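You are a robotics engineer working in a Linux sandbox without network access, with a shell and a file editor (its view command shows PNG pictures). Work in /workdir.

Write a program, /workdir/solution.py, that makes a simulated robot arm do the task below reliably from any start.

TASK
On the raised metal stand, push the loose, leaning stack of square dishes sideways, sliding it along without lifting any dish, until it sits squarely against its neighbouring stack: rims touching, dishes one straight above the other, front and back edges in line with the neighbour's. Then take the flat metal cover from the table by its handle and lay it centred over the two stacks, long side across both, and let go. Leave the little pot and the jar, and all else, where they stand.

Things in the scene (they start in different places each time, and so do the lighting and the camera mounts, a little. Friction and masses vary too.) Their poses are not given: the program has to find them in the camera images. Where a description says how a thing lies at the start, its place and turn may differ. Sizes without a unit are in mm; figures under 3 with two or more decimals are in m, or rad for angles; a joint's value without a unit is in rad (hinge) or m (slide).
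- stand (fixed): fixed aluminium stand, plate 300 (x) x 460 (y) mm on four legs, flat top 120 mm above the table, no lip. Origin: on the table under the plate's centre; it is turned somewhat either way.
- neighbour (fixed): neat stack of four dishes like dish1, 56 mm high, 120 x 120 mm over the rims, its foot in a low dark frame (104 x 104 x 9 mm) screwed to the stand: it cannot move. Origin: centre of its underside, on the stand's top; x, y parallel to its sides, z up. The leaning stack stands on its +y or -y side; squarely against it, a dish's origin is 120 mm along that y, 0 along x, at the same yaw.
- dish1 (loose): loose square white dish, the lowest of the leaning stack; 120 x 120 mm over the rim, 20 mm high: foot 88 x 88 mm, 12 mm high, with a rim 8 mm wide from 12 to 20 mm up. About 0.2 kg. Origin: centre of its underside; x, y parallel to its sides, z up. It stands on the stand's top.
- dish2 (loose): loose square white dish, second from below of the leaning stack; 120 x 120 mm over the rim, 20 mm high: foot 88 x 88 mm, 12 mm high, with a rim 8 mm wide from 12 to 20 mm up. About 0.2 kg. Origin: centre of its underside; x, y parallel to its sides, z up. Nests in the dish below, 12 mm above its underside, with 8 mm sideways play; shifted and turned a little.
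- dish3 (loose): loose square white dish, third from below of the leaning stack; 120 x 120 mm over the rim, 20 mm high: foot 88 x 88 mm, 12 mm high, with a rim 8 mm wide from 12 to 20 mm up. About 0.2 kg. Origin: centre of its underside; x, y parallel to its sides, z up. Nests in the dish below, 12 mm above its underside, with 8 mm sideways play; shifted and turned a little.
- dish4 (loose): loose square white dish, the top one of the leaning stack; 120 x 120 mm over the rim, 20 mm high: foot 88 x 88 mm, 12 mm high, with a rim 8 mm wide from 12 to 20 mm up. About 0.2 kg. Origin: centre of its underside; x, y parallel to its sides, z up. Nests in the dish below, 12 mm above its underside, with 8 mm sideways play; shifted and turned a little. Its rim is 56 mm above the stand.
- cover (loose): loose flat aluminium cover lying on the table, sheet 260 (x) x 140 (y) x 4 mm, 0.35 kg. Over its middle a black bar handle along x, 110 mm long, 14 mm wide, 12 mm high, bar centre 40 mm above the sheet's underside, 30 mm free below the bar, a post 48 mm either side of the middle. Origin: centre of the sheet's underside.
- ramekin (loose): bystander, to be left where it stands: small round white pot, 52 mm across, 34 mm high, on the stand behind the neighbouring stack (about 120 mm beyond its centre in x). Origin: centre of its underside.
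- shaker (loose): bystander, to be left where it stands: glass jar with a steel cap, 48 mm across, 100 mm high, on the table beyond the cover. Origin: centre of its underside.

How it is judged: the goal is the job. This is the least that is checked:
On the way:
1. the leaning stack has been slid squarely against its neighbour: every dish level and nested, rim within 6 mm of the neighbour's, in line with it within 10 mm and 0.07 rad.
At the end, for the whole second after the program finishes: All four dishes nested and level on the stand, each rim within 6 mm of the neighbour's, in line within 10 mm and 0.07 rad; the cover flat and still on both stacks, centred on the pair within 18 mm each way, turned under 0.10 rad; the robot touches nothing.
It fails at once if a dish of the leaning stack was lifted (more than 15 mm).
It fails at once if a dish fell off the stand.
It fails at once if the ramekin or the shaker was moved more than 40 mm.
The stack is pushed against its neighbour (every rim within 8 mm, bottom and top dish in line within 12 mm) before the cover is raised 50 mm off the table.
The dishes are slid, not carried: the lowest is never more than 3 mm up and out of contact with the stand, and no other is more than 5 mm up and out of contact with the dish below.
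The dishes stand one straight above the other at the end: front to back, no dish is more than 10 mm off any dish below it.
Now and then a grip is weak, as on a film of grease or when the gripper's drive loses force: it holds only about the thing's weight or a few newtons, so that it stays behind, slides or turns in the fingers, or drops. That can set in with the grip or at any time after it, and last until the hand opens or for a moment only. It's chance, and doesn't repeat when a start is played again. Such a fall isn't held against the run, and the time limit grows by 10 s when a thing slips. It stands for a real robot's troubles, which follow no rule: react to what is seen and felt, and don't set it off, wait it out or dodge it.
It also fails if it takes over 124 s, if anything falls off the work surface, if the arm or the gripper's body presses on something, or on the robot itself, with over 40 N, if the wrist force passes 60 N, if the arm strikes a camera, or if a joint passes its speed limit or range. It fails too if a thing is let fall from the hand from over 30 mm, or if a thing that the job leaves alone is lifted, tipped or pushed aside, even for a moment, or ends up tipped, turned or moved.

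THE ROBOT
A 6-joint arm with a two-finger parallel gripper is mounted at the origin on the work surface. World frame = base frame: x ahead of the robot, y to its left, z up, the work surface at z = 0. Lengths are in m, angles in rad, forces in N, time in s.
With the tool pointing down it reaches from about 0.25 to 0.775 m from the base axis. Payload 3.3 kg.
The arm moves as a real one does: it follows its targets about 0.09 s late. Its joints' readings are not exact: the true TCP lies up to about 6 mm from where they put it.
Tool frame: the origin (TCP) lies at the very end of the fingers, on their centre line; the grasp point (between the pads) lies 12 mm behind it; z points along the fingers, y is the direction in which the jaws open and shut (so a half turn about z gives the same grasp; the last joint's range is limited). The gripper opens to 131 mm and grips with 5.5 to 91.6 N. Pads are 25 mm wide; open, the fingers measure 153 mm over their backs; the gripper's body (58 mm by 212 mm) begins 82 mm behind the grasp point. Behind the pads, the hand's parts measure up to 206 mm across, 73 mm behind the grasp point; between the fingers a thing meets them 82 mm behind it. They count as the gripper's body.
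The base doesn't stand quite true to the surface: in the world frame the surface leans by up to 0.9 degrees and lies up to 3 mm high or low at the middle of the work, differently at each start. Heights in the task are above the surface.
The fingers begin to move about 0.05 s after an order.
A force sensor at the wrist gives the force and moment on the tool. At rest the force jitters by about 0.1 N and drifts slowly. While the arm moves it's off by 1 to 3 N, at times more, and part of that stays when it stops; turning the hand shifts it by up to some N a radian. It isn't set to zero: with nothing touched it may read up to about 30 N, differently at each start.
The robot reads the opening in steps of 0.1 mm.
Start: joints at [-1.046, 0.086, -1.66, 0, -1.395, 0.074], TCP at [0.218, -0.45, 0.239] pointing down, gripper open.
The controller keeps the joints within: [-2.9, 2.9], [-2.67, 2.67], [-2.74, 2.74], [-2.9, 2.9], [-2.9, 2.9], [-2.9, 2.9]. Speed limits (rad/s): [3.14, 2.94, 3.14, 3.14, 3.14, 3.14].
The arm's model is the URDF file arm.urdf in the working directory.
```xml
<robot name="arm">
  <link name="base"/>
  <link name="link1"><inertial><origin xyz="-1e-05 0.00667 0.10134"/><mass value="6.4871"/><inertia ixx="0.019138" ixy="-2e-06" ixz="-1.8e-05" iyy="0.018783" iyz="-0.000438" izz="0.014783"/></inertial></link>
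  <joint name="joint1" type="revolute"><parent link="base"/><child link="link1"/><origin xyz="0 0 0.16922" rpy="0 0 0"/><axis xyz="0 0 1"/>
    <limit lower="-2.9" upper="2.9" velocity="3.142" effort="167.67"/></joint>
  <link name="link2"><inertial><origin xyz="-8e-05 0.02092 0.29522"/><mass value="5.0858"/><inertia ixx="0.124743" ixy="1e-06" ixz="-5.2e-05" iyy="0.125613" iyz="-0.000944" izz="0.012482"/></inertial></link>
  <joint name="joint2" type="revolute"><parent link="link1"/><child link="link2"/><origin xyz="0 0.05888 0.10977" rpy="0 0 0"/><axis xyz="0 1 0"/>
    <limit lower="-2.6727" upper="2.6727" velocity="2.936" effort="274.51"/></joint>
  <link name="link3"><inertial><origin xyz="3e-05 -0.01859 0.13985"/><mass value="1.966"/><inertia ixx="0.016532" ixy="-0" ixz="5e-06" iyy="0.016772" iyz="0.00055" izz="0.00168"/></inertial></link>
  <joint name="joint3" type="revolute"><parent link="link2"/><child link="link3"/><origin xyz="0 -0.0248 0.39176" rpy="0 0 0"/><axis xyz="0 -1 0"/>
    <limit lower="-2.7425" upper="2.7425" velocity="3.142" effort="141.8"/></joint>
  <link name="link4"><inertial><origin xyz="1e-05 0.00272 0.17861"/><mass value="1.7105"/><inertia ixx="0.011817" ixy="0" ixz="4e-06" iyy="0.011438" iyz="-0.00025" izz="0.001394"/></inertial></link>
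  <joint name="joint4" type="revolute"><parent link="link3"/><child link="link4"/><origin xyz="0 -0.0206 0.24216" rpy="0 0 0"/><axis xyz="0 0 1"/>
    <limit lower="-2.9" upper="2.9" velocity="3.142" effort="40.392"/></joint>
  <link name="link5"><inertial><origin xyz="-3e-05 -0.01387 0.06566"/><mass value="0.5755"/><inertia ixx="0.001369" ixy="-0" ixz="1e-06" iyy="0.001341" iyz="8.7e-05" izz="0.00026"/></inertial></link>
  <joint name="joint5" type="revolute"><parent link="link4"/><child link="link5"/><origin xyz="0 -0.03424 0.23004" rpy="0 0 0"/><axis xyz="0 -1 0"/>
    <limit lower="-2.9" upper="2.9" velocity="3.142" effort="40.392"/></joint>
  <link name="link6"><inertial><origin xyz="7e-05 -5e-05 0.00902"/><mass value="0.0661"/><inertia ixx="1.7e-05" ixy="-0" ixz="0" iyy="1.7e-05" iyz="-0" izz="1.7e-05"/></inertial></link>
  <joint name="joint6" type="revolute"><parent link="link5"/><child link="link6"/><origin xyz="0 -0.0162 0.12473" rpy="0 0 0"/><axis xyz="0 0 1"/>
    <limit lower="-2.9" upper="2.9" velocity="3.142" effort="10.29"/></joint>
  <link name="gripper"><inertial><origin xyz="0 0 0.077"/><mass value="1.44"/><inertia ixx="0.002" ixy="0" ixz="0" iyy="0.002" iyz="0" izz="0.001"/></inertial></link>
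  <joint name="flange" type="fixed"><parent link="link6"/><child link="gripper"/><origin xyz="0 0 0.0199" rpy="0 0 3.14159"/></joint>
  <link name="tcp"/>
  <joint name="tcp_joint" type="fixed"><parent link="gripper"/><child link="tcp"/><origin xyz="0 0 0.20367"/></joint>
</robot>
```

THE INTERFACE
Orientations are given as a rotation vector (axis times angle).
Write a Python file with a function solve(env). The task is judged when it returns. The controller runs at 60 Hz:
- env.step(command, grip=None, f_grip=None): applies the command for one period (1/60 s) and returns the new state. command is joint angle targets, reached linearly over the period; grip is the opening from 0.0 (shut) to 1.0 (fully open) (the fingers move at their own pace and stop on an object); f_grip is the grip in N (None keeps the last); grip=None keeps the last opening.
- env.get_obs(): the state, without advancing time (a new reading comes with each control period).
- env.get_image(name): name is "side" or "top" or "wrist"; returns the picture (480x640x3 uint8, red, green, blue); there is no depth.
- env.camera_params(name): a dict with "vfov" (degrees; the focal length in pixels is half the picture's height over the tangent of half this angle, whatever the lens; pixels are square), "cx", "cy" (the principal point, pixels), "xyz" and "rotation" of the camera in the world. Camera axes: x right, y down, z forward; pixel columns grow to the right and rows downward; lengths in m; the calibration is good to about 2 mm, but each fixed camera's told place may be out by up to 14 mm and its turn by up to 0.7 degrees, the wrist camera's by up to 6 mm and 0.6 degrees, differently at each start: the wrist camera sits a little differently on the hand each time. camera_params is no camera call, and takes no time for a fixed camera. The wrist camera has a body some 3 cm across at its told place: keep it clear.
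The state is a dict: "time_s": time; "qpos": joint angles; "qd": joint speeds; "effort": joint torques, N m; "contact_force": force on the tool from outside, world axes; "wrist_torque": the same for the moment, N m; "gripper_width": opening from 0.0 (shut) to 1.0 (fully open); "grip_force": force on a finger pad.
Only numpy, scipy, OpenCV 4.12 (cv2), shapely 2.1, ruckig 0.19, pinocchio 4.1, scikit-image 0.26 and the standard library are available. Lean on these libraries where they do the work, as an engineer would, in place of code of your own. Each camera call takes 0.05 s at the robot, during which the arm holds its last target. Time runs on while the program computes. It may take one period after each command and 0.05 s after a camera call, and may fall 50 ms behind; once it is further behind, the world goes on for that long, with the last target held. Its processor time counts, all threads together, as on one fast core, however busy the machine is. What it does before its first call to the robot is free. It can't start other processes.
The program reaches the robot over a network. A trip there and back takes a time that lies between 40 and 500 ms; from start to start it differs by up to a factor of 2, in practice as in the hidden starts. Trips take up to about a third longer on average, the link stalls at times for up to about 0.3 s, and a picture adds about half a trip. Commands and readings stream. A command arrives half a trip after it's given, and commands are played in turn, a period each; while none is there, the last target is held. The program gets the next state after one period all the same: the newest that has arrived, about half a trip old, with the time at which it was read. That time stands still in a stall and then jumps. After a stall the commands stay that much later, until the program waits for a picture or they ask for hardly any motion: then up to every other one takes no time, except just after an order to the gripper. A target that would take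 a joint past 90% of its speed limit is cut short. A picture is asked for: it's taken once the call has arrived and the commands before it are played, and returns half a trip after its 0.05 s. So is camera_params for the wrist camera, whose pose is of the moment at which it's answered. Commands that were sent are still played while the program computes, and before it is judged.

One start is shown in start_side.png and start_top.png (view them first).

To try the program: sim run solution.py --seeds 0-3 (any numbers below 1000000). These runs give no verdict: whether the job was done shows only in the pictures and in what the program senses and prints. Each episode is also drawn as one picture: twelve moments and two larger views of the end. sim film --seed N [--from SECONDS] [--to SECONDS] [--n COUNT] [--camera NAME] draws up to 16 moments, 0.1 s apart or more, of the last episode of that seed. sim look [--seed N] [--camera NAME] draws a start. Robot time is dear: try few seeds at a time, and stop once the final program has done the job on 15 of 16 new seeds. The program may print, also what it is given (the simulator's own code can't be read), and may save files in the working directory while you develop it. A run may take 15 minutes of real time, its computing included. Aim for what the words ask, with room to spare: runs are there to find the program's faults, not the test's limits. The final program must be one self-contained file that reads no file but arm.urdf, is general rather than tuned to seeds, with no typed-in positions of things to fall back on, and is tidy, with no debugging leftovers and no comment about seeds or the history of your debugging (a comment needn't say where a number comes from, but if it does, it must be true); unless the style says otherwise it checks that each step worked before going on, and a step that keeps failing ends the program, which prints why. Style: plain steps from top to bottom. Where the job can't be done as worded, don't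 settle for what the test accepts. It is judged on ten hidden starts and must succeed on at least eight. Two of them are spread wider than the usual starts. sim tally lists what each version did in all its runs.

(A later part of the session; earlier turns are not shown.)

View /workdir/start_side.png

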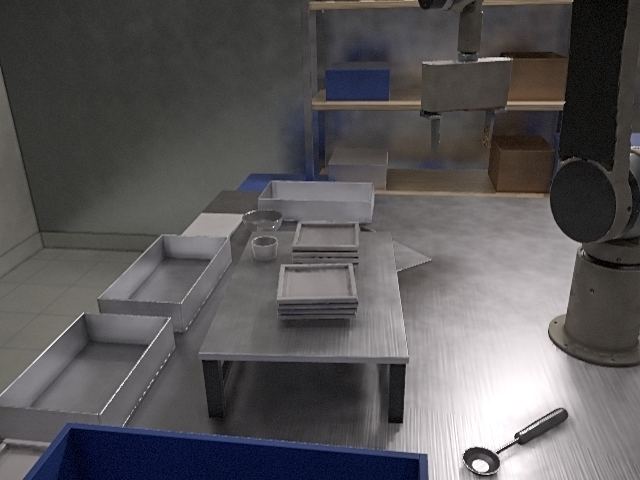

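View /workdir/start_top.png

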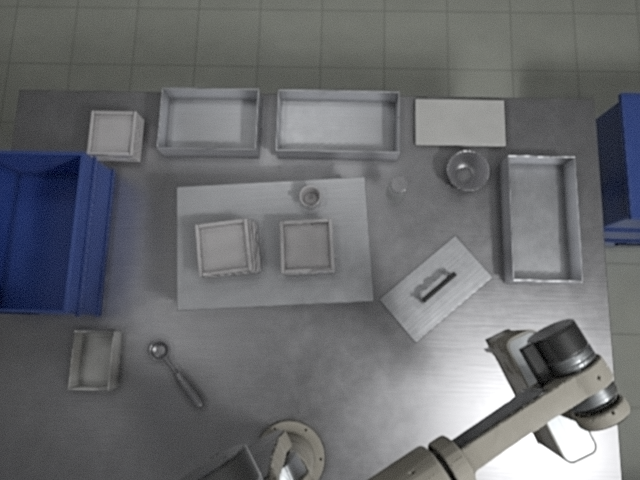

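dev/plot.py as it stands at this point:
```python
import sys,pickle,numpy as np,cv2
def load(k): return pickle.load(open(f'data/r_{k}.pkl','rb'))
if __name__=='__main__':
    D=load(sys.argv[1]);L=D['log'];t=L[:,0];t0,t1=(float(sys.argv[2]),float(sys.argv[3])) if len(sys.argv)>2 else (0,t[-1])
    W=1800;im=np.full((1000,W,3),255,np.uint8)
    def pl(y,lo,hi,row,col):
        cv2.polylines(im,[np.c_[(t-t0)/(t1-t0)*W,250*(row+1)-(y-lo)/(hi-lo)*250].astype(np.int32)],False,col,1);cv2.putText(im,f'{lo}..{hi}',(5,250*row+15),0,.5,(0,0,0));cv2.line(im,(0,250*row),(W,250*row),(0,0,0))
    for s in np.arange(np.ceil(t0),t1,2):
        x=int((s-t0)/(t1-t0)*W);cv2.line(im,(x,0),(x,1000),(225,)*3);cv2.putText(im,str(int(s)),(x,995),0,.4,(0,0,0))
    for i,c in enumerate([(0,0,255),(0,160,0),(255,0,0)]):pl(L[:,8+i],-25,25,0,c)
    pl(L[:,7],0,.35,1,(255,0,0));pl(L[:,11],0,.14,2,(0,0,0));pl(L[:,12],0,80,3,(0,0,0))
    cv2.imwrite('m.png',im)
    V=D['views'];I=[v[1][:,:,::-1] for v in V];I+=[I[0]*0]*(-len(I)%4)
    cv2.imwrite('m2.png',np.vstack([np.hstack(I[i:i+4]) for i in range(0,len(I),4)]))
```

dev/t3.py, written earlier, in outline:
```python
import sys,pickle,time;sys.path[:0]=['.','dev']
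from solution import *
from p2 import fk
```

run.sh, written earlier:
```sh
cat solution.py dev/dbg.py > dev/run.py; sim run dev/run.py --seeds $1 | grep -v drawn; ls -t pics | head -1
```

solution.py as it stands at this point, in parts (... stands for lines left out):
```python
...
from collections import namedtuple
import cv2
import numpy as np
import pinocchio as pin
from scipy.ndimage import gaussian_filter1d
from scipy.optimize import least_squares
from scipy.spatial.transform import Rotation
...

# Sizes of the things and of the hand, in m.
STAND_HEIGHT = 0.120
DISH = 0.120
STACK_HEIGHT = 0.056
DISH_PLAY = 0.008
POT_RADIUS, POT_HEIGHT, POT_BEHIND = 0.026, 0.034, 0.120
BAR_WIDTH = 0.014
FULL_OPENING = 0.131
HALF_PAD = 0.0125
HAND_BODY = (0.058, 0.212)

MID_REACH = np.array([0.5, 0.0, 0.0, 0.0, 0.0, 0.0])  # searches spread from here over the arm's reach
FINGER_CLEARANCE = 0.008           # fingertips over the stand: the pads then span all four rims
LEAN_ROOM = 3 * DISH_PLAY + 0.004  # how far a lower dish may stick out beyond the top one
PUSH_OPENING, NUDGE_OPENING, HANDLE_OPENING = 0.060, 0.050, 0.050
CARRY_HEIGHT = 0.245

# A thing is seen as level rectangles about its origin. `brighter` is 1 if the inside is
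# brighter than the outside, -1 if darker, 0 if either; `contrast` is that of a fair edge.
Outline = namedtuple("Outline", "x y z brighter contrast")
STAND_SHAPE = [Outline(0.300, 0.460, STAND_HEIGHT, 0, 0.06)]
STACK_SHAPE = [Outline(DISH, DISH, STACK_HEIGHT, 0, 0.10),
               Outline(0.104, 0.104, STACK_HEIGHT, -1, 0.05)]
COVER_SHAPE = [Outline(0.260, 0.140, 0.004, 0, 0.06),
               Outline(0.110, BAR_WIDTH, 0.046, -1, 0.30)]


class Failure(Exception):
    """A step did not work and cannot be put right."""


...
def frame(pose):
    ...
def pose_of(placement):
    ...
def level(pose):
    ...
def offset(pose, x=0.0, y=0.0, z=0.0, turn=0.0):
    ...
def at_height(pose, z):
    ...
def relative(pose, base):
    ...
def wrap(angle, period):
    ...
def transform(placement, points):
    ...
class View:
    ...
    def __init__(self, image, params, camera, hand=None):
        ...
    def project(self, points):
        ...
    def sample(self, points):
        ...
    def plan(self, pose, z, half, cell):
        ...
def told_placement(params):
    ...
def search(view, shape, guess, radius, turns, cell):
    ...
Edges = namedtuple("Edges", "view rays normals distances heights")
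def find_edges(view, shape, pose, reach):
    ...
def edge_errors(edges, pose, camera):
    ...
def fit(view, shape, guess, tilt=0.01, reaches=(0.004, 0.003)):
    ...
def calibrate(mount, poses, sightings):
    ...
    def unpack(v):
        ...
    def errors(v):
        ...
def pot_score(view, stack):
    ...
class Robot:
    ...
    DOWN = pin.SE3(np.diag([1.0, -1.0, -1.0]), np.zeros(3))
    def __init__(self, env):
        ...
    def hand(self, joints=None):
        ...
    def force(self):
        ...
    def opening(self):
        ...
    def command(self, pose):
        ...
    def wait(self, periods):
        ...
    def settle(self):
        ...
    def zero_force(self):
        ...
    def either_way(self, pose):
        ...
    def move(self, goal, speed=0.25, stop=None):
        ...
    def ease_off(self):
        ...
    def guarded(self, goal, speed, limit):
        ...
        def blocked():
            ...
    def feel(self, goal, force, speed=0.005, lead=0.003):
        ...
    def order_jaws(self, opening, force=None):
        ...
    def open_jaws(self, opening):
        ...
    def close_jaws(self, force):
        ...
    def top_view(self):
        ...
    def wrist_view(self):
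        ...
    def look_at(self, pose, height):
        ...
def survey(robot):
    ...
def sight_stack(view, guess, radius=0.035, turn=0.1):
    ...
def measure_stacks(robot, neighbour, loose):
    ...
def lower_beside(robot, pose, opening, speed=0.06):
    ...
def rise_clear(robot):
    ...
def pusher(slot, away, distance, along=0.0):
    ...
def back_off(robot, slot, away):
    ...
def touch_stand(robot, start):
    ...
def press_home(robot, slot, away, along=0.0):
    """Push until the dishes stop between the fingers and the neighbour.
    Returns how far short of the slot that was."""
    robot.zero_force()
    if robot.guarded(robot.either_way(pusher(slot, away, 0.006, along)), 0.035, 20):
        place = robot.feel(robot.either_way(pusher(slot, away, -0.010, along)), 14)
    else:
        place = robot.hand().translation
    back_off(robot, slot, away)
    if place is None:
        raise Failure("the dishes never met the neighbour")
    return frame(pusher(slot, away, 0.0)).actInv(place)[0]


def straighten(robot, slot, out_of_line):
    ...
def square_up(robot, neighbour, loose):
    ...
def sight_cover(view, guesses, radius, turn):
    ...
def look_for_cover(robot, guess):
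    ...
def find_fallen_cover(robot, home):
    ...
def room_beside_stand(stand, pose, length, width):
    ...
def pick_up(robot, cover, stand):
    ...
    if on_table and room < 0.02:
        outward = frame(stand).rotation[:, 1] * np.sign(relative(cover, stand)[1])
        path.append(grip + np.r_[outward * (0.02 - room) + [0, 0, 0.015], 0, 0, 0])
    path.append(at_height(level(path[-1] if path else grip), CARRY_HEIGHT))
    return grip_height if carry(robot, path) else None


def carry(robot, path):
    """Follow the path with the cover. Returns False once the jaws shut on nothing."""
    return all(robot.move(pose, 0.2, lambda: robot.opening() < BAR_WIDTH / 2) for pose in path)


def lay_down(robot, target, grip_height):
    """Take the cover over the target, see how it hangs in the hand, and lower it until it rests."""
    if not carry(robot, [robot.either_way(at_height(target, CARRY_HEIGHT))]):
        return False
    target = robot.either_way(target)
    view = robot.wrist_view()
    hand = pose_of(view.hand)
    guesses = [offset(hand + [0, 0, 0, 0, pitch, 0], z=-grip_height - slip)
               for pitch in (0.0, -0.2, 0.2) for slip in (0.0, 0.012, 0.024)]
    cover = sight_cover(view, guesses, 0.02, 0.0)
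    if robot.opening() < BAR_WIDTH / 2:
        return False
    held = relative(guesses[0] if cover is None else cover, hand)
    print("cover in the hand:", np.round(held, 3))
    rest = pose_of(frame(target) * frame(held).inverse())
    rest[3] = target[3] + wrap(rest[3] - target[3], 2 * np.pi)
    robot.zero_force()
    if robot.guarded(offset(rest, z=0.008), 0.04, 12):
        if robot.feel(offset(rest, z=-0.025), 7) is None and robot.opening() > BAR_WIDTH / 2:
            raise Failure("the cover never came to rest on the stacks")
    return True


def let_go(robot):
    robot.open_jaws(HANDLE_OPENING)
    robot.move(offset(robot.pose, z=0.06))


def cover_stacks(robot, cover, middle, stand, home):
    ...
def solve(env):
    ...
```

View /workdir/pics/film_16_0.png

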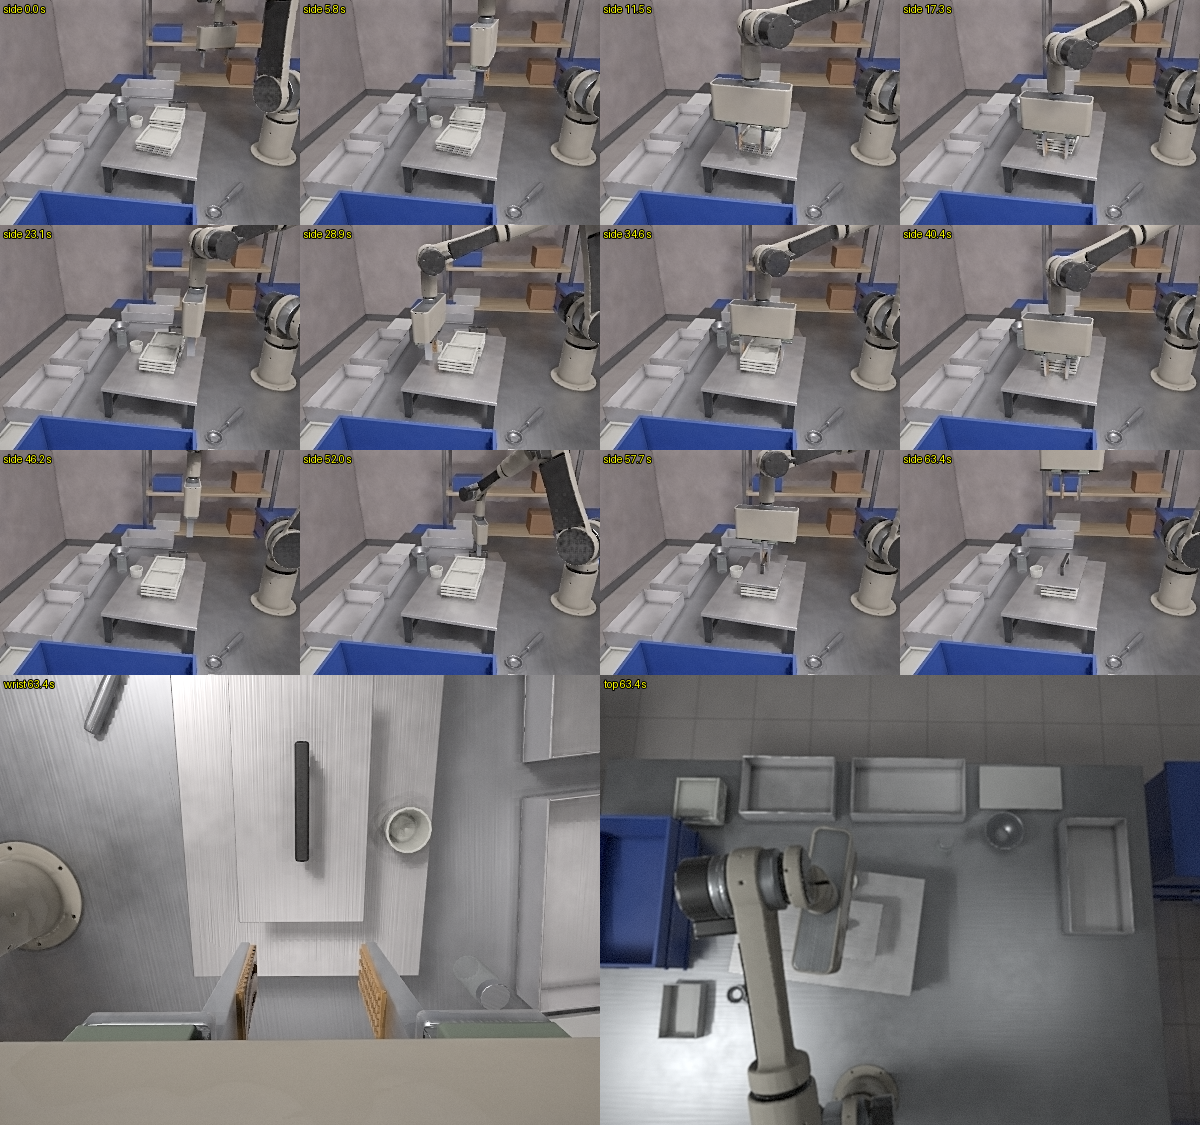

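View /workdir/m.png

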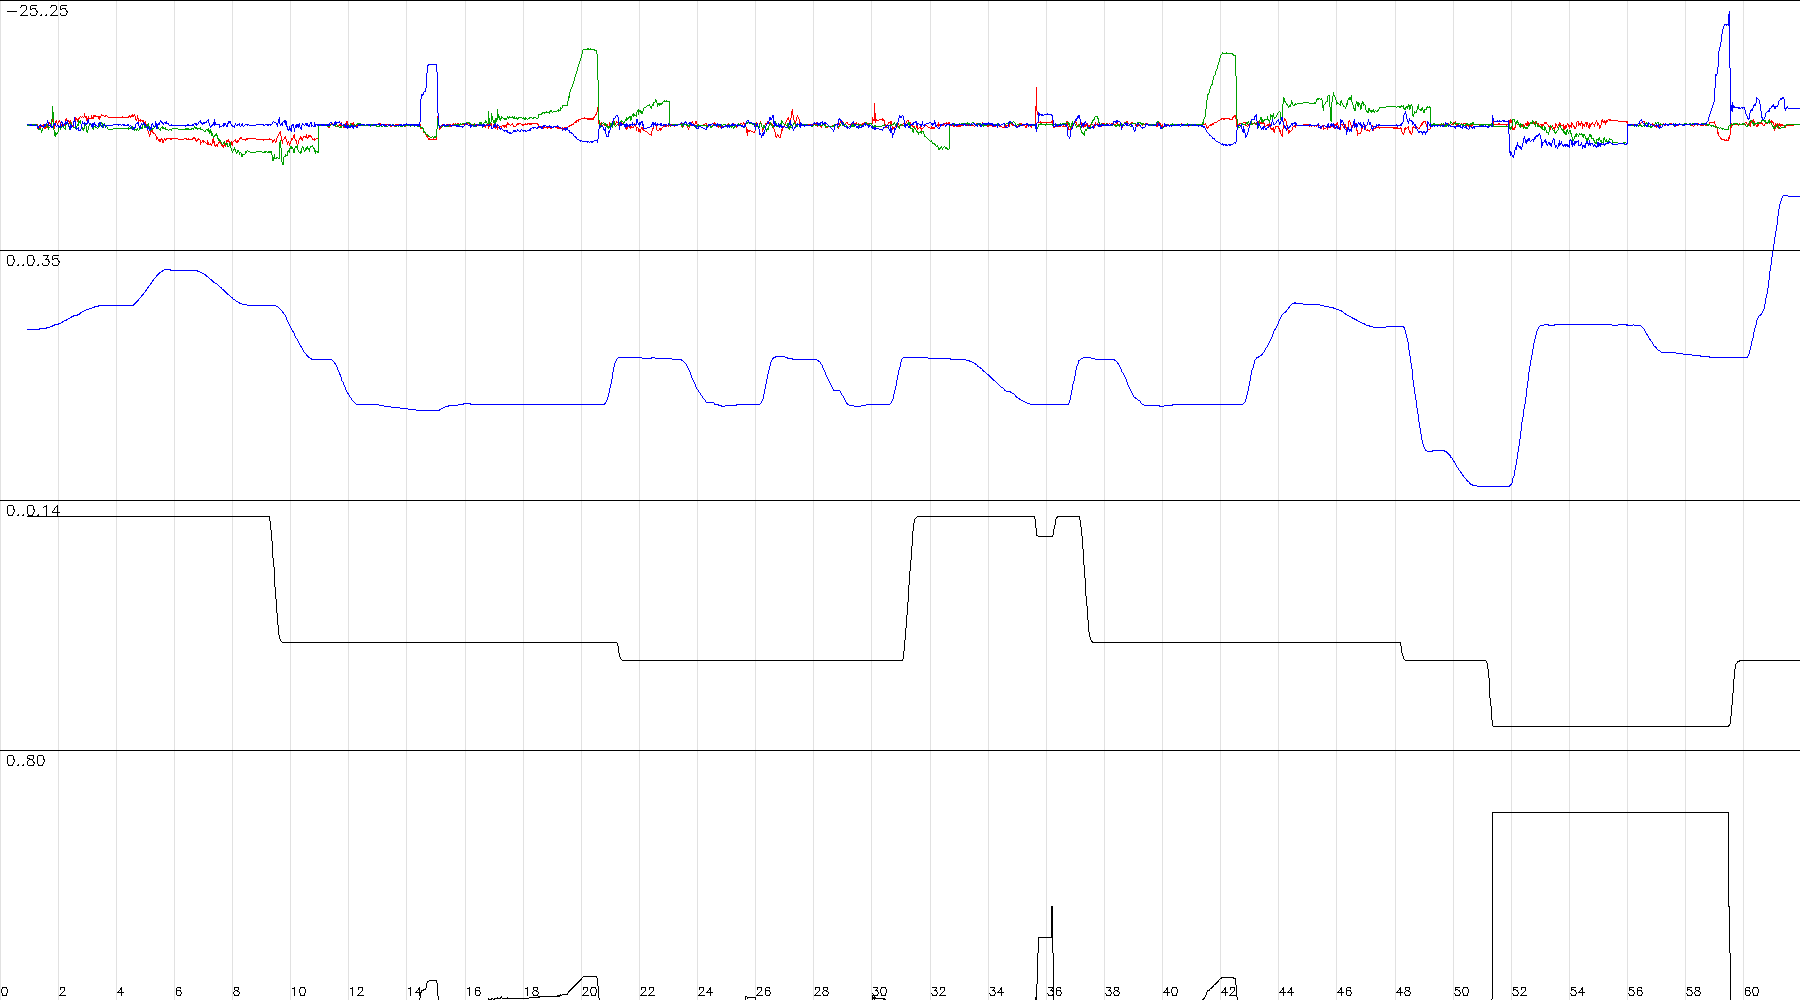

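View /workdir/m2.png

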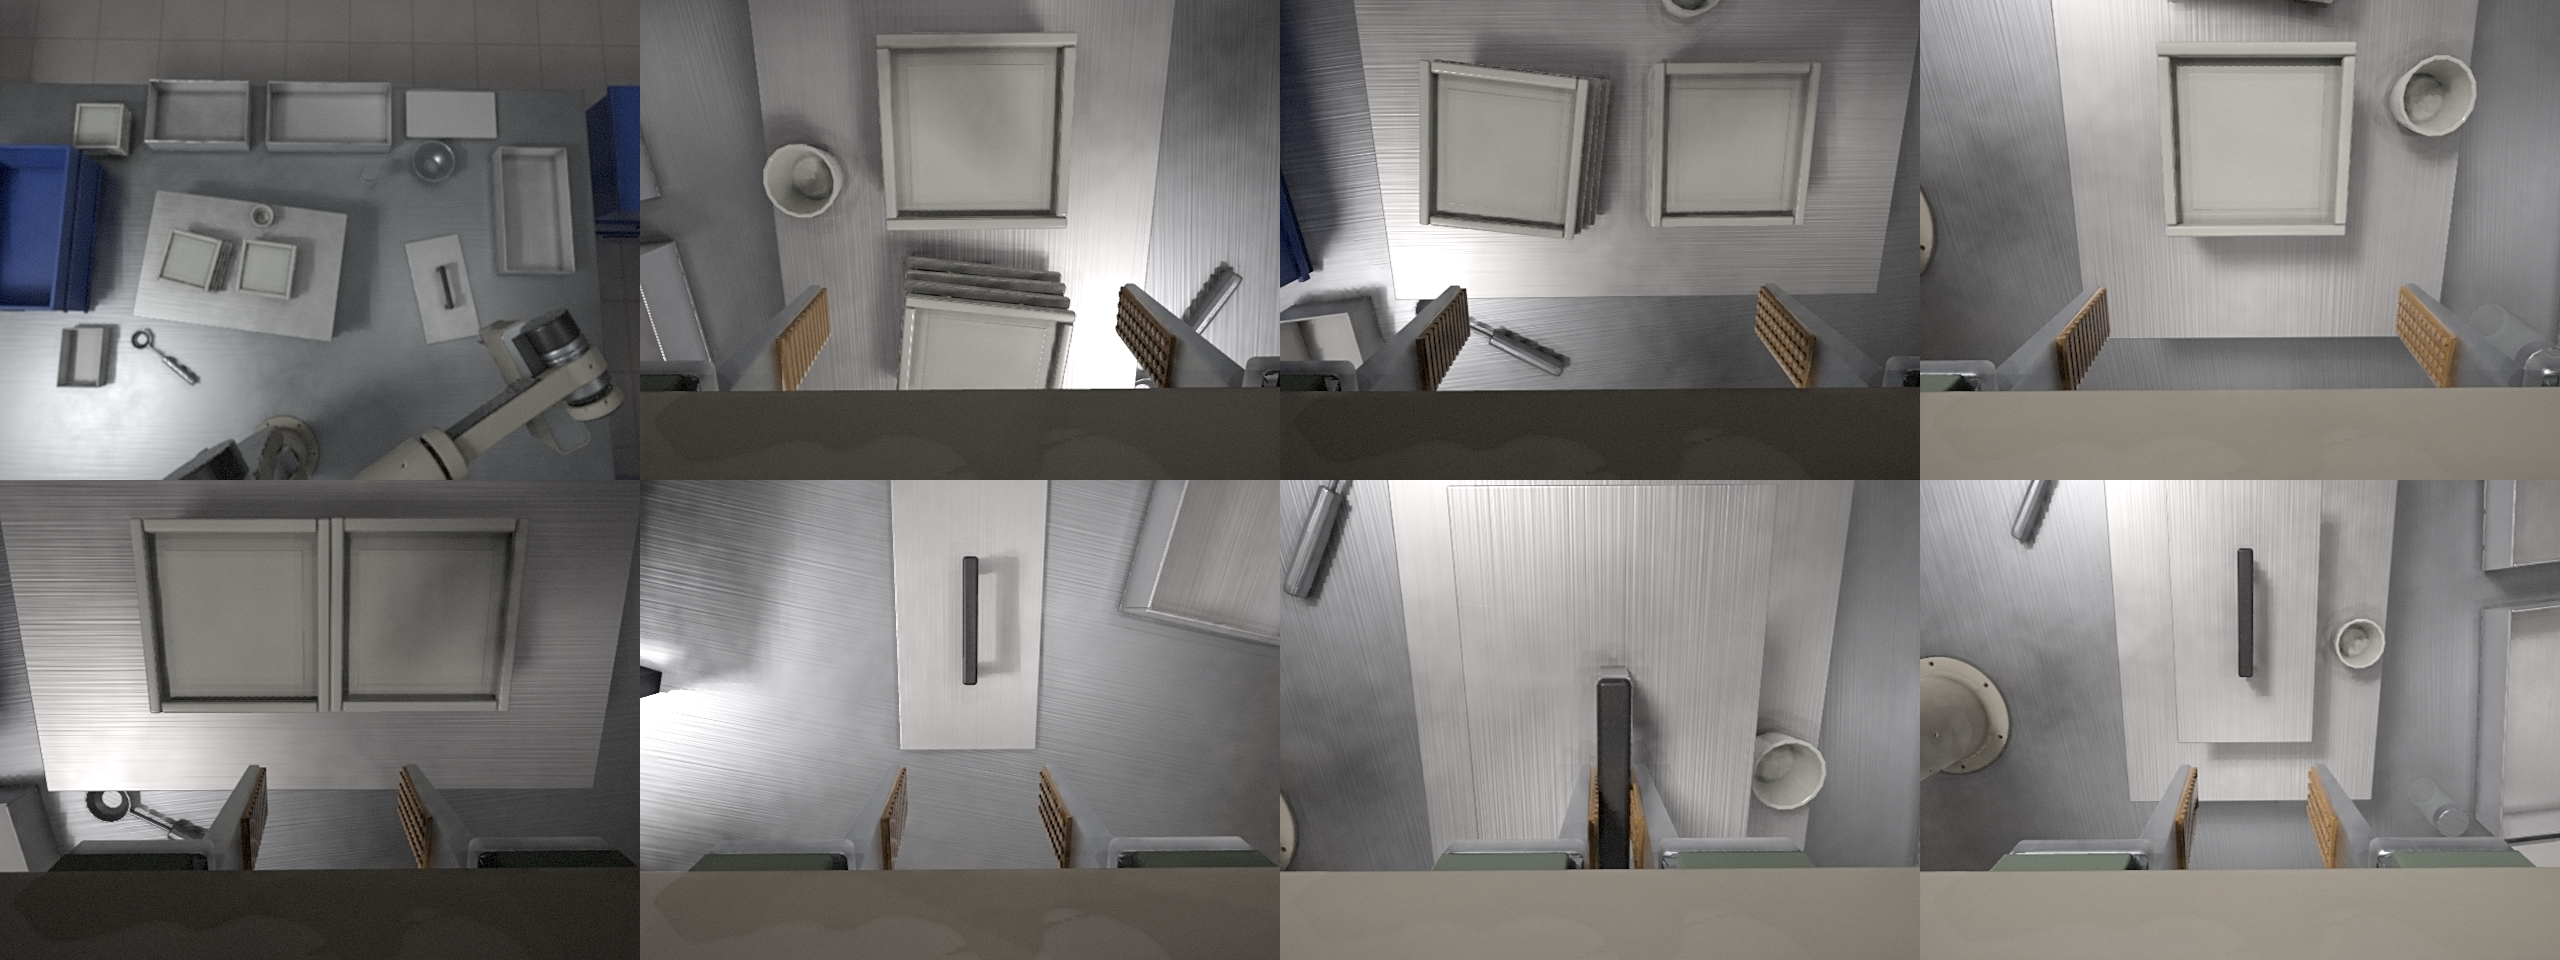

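```bash
cd /workdir; cat > dev/t5.py <<'E'
import sys;sys.path[:0]=['.','dev']
from solution import *
from plot import load
from t3 import show
def view(v): return View(v[1],v[2],pin.SE3(v[3]),None if v[4] is None else pin.SE3(v[4]))
if __name__=='__main__':
    D=load(sys.argv[1]);v=D['views'][int(sys.argv[2])];V=view(v);hand=pose_of(V.hand)
    guesses = [offset(hand + [0, 0, 0, 0, pitch, 0], z=-.018 - slip) for pitch in (0.0, -0.2, 0.2) for slip in (0.0, 0.012, 0.024)]
    for g in guesses:
        s,p=search(V,COVER_SHAPE,g,.02,[0],.002);p2,e,n=fit(V,COVER_SHAPE,p,.1,(.006,.004,.003));print(round(s,3),relative(p,hand),relative(p2,hand),n,len(e.rays))
    p2,e,n=fit(V,COVER_SHAPE,guesses[0],.1,(.006,.004,.003));print(relative(p2,hand),n,len(e.rays))
    im=cv2.resize(v[1][:,:,::-1],None,fx=2,fy=2,interpolation=cv2.INTER_CUBIC);show(im,V,e,p2);cv2.imwrite('m.png',im)
E
python3 dev/t5.py 0.33075 6
```

View /workdir/m.png

```text
0.33 [-0.    -0.002 -0.018  0.     0.    -0.   ] [ 0.0008 -0.0023 -0.0186  0.0201 -0.012  -0.0088] 10 10
0.3 [ 0.02  -0.002 -0.03   0.     0.    -0.   ] [ 0.0199 -0.0018 -0.0182  0.017  -0.0103 -0.0047] 12 12
0.342 [ 0.012 -0.002 -0.042  0.     0.    -0.   ] [ 0.0122 -0.0021 -0.0396 -0.0181  0.0929 -0.0218] 10 12
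0.284 [ 0.0114 -0.002  -0.0161  0.     -0.2    -0.    ] [ 0.0018 -0.0024 -0.0201  0.0218 -0.0344 -0.0097] 10 10
0.365 [ 0.0236 -0.002  -0.0258  0.     -0.2    -0.    ] [ 0.0235 -0.0018 -0.0187  0.0175 -0.0186 -0.0049] 12 12
0.353 [ 0.0142 -0.002  -0.04    0.     -0.2    -0.    ] [ 0.0138 -0.0024 -0.0202  0.0279 -0.0473 -0.0077] 9 9
0.279 [-0.0095 -0.002  -0.0164 -0.      0.2    -0.    ] [ 0.     -0.0023 -0.0175  0.0191  0.0052 -0.0084] 10 10
0.353 [ 0.0136 -0.002  -0.0334 -0.      0.2    -0.    ] [ 0.0155 -0.0065 -0.0278  0.0627  0.3014 -0.0634] 11 12
0.303 [ 0.0073 -0.002  -0.0443 -0.      0.2    -0.    ] [ 0.0077 -0.0043 -0.0433  0.0074  0.3529 -0.0332] 9 9
[ 0.0008 -0.0023 -0.0186  0.02   -0.012  -0.0088] 10 10
```

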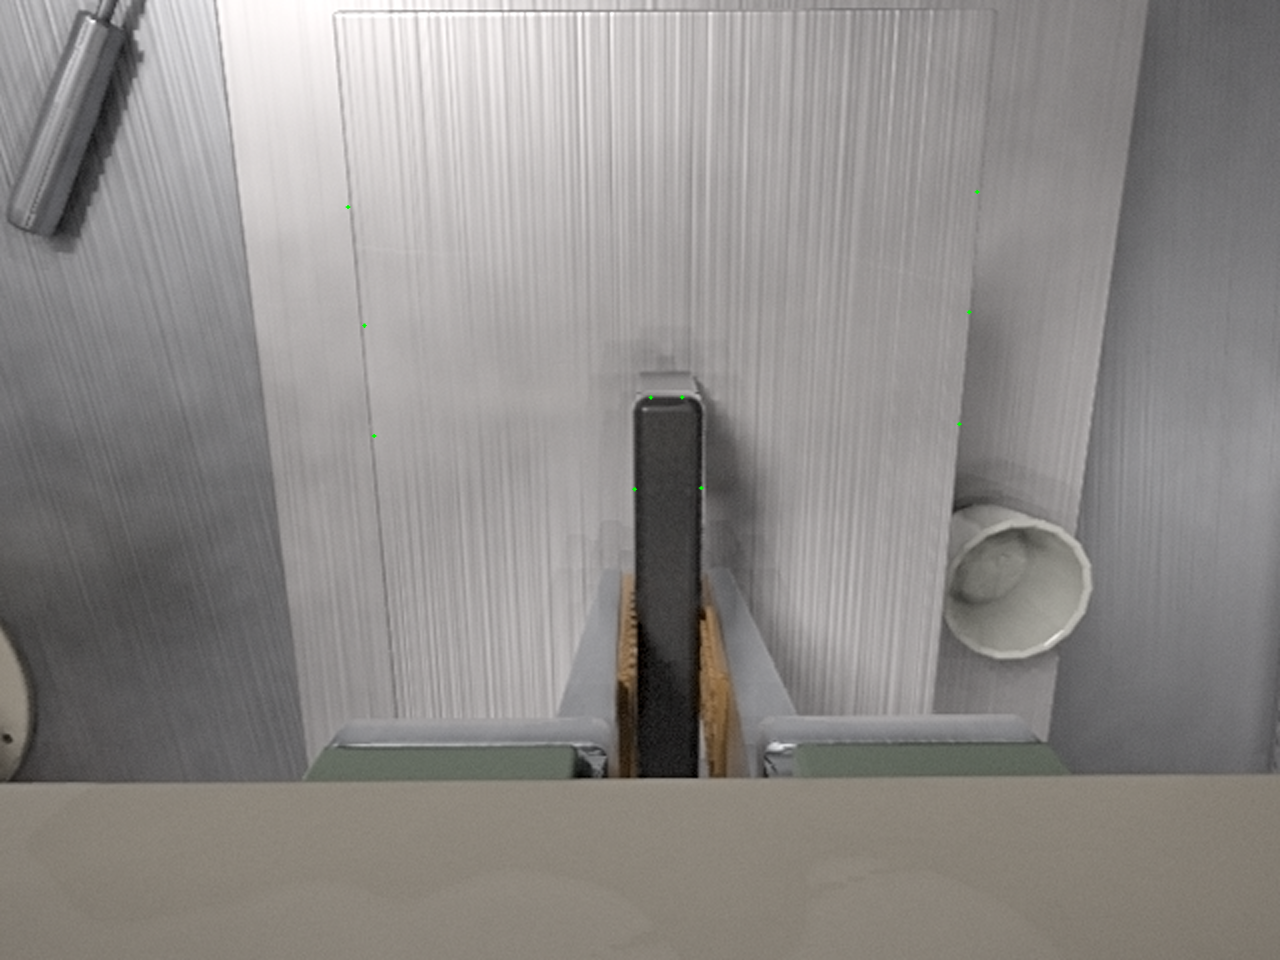

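```bash
cd /workdir; python3 - <<'E'
s=open('solution.py').read()
a=s.index('def lay_down');b=s.index('def let_go')
s=s[:a]+'''def lay_down(robot, target, grip_height):
    """Take the cover over the target and lower it until it rests. Returns False if it was lost."""
    rest = robot.either_way(offset(target, z=grip_height))
    # The cover may have slid down to the fingertips, so feel for it from that much higher.
    if not carry(robot, [at_height(rest, CARRY_HEIGHT), offset(rest, z=BAR_TOP - grip_height)]):
        return False
    robot.zero_force()
    place = robot.feel(offset(rest, z=-0.012), 5)
    if place is not None and place[2] > rest[2] + 0.005 and holding(robot):
        print("the cover has shifted in the hand: loosening the grip to let it settle flat")
        robot.order_jaws(0.0, 8)
        robot.wait(40)
        place = robot.feel(offset(rest, z=-0.012), 8)
    if place is None and holding(robot):
        raise Failure("the cover never came to rest on the stacks")
    return True


'''+s[b:]
s=s.replace('''def carry(robot, path):''','''def holding(robot):
    return robot.opening() > BAR_WIDTH / 2


def carry(robot, path):''').replace("lambda: robot.opening() < BAR_WIDTH / 2)","lambda: not holding(robot))")
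s=s.replace("BAR_WIDTH = 0.014","BAR_WIDTH, BAR_TOP = 0.014, 0.046").replace("BAR_WIDTH, 0.046, -1","BAR_WIDTH, BAR_TOP, -1")
s=s.replace("-0.010, along)), 14)","-0.014, along)), 12, lead=0.006)").replace("0.060, 0.050, 0.050","0.060, 0.040, 0.050")
open('solution.py','w').write(s)
E
sh run.sh 1-6
```

```text
seed 1: ran (67.43 s, 0.44 s of it while the program computed)
  peaks (forces smoothed over 0.04 s; joint_speed as a share of its limit): {'wrist_N': 19.48, 'joint_speed': 0.54}
  printed:
    key 0.33520
       [8.8] measure_stacks [[0.4503, -0.0424, 0.1192, 0.1037, 0.0, 0.0], [0.4256, 0.1651, 0.1216, 0.1354, 0.0, 0.0]]
       [15.0] touch_stand 0.0015
    pushed to 0.0 mm from the neighbour
       [37.3] straighten 0.1198
    stack 119.8 mm wide, pressed to 0.0 mm; top dish: gap -1.1 mm, out of line -1.0 mm, turned -0.003 rad
       [46.1] square_up [0.4441, 0.0173, 0.1206, 0.1037, 0.0, 0.0]
       [48.5] look_for_cover [0.3736, -0.3928, -0.0012, 0.362, 0.0222, 0.0095]
       [53.3] pick_up 0.018
       [63.1] lay_down 1.0
       [65.9] look_for_cover [0.4422, 0.017, 0.1724, 1.6744, 0.0054, 0.0201]
    cover laid: off centre by [-0.2  1.9] mm, turned -0.000 rad
seed 2: ran (67.67 s, 0.48 s of it while the program computed)
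  peaks (forces smoothed over 0.04 s; joint_speed as a share of its limit): {'wrist_N': 19.11, 'joint_speed': 0.56}
  printed:
    key 0.32143
       [9.5] measure_stacks [[0.4688, 0.129, 0.1176, -0.1111, 0.0, 0.0], [0.5013, 0.3101, 0.1231, -0.1812, 0.0, 0.0]]
       [14.9] touch_stand 0.0061
    pushed to 0.5 mm from the neighbour
       [37.3] straighten 0.1198
    stack 119.8 mm wide, pressed to 0.4 mm; top dish: gap -0.0 mm, out of line 1.0 mm, turned -0.017 rad
       [46.0] square_up [0.4754, 0.1886, 0.1237, -0.1111, 0.0, 0.0]
       [48.9] look_for_cover [0.3976, -0.2293, -0.0037, 1.0303, -0.0278, 0.0136]
       [53.6] pick_up 0.018
       [63.4] lay_down 1.0
       [66.1] look_for_cover [0.4746, 0.1883, 0.1748, 1.4555, 0.0095, 0.011]
    cover laid: off centre by [-0.3  0.8] mm, turned -0.004 rad
seed 3: ran (68.61 s, 0.54 s of it while the program computed)
  peaks (forces smoothed over 0.04 s; joint_speed as a share of its limit): {'wrist_N': 21.87, 'joint_speed': 0.54}
  printed:
    key 0.33428
       [9.4] measure_stacks [[0.4697, 0.031, 0.1172, 0.0144, 0.0, 0.0], [0.4603, 0.2376, 0.1215, 0.0034, 0.0, 0.0]]
       [16.0] touch_stand 0.0011
    pushed to 0.1 mm from the neighbour
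       [38.8] straighten 0.1198
    stack 119.8 mm wide, pressed to 0.1 mm; top dish: gap -0.2 mm, out of line -1.2 mm, turned -0.004 rad
       [47.0] square_up [0.4688, 0.091, 0.1183, 0.0144, 0.0, 0.0]
       [49.5] look_for_cover [0.5032, -0.3757, -0.0034, -0.5835, -0.0114, 0.0203]
       [54.4] pick_up 0.018
       [64.1] lay_down 1.0
       [67.0] look_for_cover [0.4702, 0.0907, 0.171, -1.5582, 0.0041, 0.018]
    cover laid: off centre by [-0.3 -1.4] mm, turned -0.002 rad
seed 4: ran (74.41 s, 0.47 s of it while the program computed)
  peaks (forces smoothed over 0.04 s; joint_speed as a share of its limit): {'wrist_N': 18.86, 'joint_speed': 0.53}
  printed:
    key 0.34802
       [9.2] measure_stacks [[0.5184, -0.001, 0.1151, -0.1016, 0.0, 0.0], [0.5298, 0.1879, 0.1164, -0.0722, 0.0, 0.0]]
       [14.4] touch_stand 0.0062
    pushed to 0.3 mm from the neighbour
       [36.8] straighten 0.1198
    stack 119.8 mm wide, pressed to 0.2 mm; top dish: gap 0.4 mm, out of line -0.8 mm, turned -0.008 rad
       [45.5] square_up [0.5245, 0.0587, 0.1213, -0.1016, 0.0, 0.0]
       [47.9] look_for_cover [0.3499, -0.3593, 0.0004, -0.8196, 0.0212, -0.0039]
       [52.3] pick_up None
    the cover did not come along
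       [55.0] look_for_cover [0.349, -0.3593, 0.0007, -0.8191, 0.0218, -0.0031]
       [60.0] pick_up 0.018
       [70.1] lay_down 1.0
       [72.9] look_for_cover [0.5241, 0.0572, 0.1747, -1.6733, -0.0082, -0.0086]
    cover laid: off centre by [-1.5  0.2] mm, turned -0.001 rad
seed 5: ran (71.12 s, 0.51 s of it while the program computed)
  peaks (forces smoothed over 0.04 s; joint_speed as a share of its limit): {'wrist_N': 26.54, 'joint_speed': 0.53}
  printed:
    key 0.32827
       [10.8] measure_stacks [[0.4707, 0.2989, 0.1191, -0.0626, 0.0, 0.0], [0.4485, 0.1627, 0.1183, -0.117, 0.0, 0.0]]
       [16.6] touch_stand 0.0013
    pushed to 0.1 mm from the neighbour
       [38.0] straighten 0.1198
    stack 119.8 mm wide, pressed to 0.1 mm; top dish: gap -0.0 mm, out of line -1.2 mm, turned -0.006 rad
       [47.0] square_up [0.4669, 0.239, 0.1203, -0.0626, 0.0, 0.0]
       [50.6] look_for_cover [0.5287, -0.3613, -0.0108, 1.0135, -0.0095, 0.0104]
       [55.6] pick_up 0.018
       [66.6] lay_down 1.0
       [69.5] look_for_cover [0.4671, 0.2395, 0.1714, 1.5059, 0.0074, 0.0004]
    cover laid: off centre by [ 0.6 -0.2] mm, turned -0.002 rad
seed 6: ran (72.83 s, 0.49 s of it while the program computed)
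  peaks (forces smoothed over 0.04 s; joint_speed as a share of its limit): {'wrist_N': 31.09, 'joint_speed': 0.53}
  printed:
    key 0.32937
       [10.3] measure_stacks [[0.435, 0.1459, 0.1253, -0.0426, 0.0, 0.0], [0.4306, -0.0301, 0.1252, 0.0424, 0.0, 0.0]]
       [17.4] touch_stand -0.0023
    pushed to -0.1 mm from the neighbour
       [40.1] straighten 0.1198
    stack 119.8 mm wide, pressed to 0.0 mm; top dish: gap 0.0 mm, out of line -0.9 mm, turned -0.004 rad
       [49.5] square_up [0.4324, 0.086, 0.123, -0.0426, 0.0, 0.0]
       [52.1] look_for_cover [0.3292, -0.3707, -0.0019, -0.6648, 0.0035, -0.0037]
       [57.3] pick_up 0.018
       [68.0] lay_down 1.0
       [71.2] look_for_cover [0.432, 0.0843, 0.1772, -1.6251, -0.0074, -0.0108]
    cover laid: off centre by [-1.7  0.4] mm, turned -0.012 rad
6 run
film_22_6.png
```

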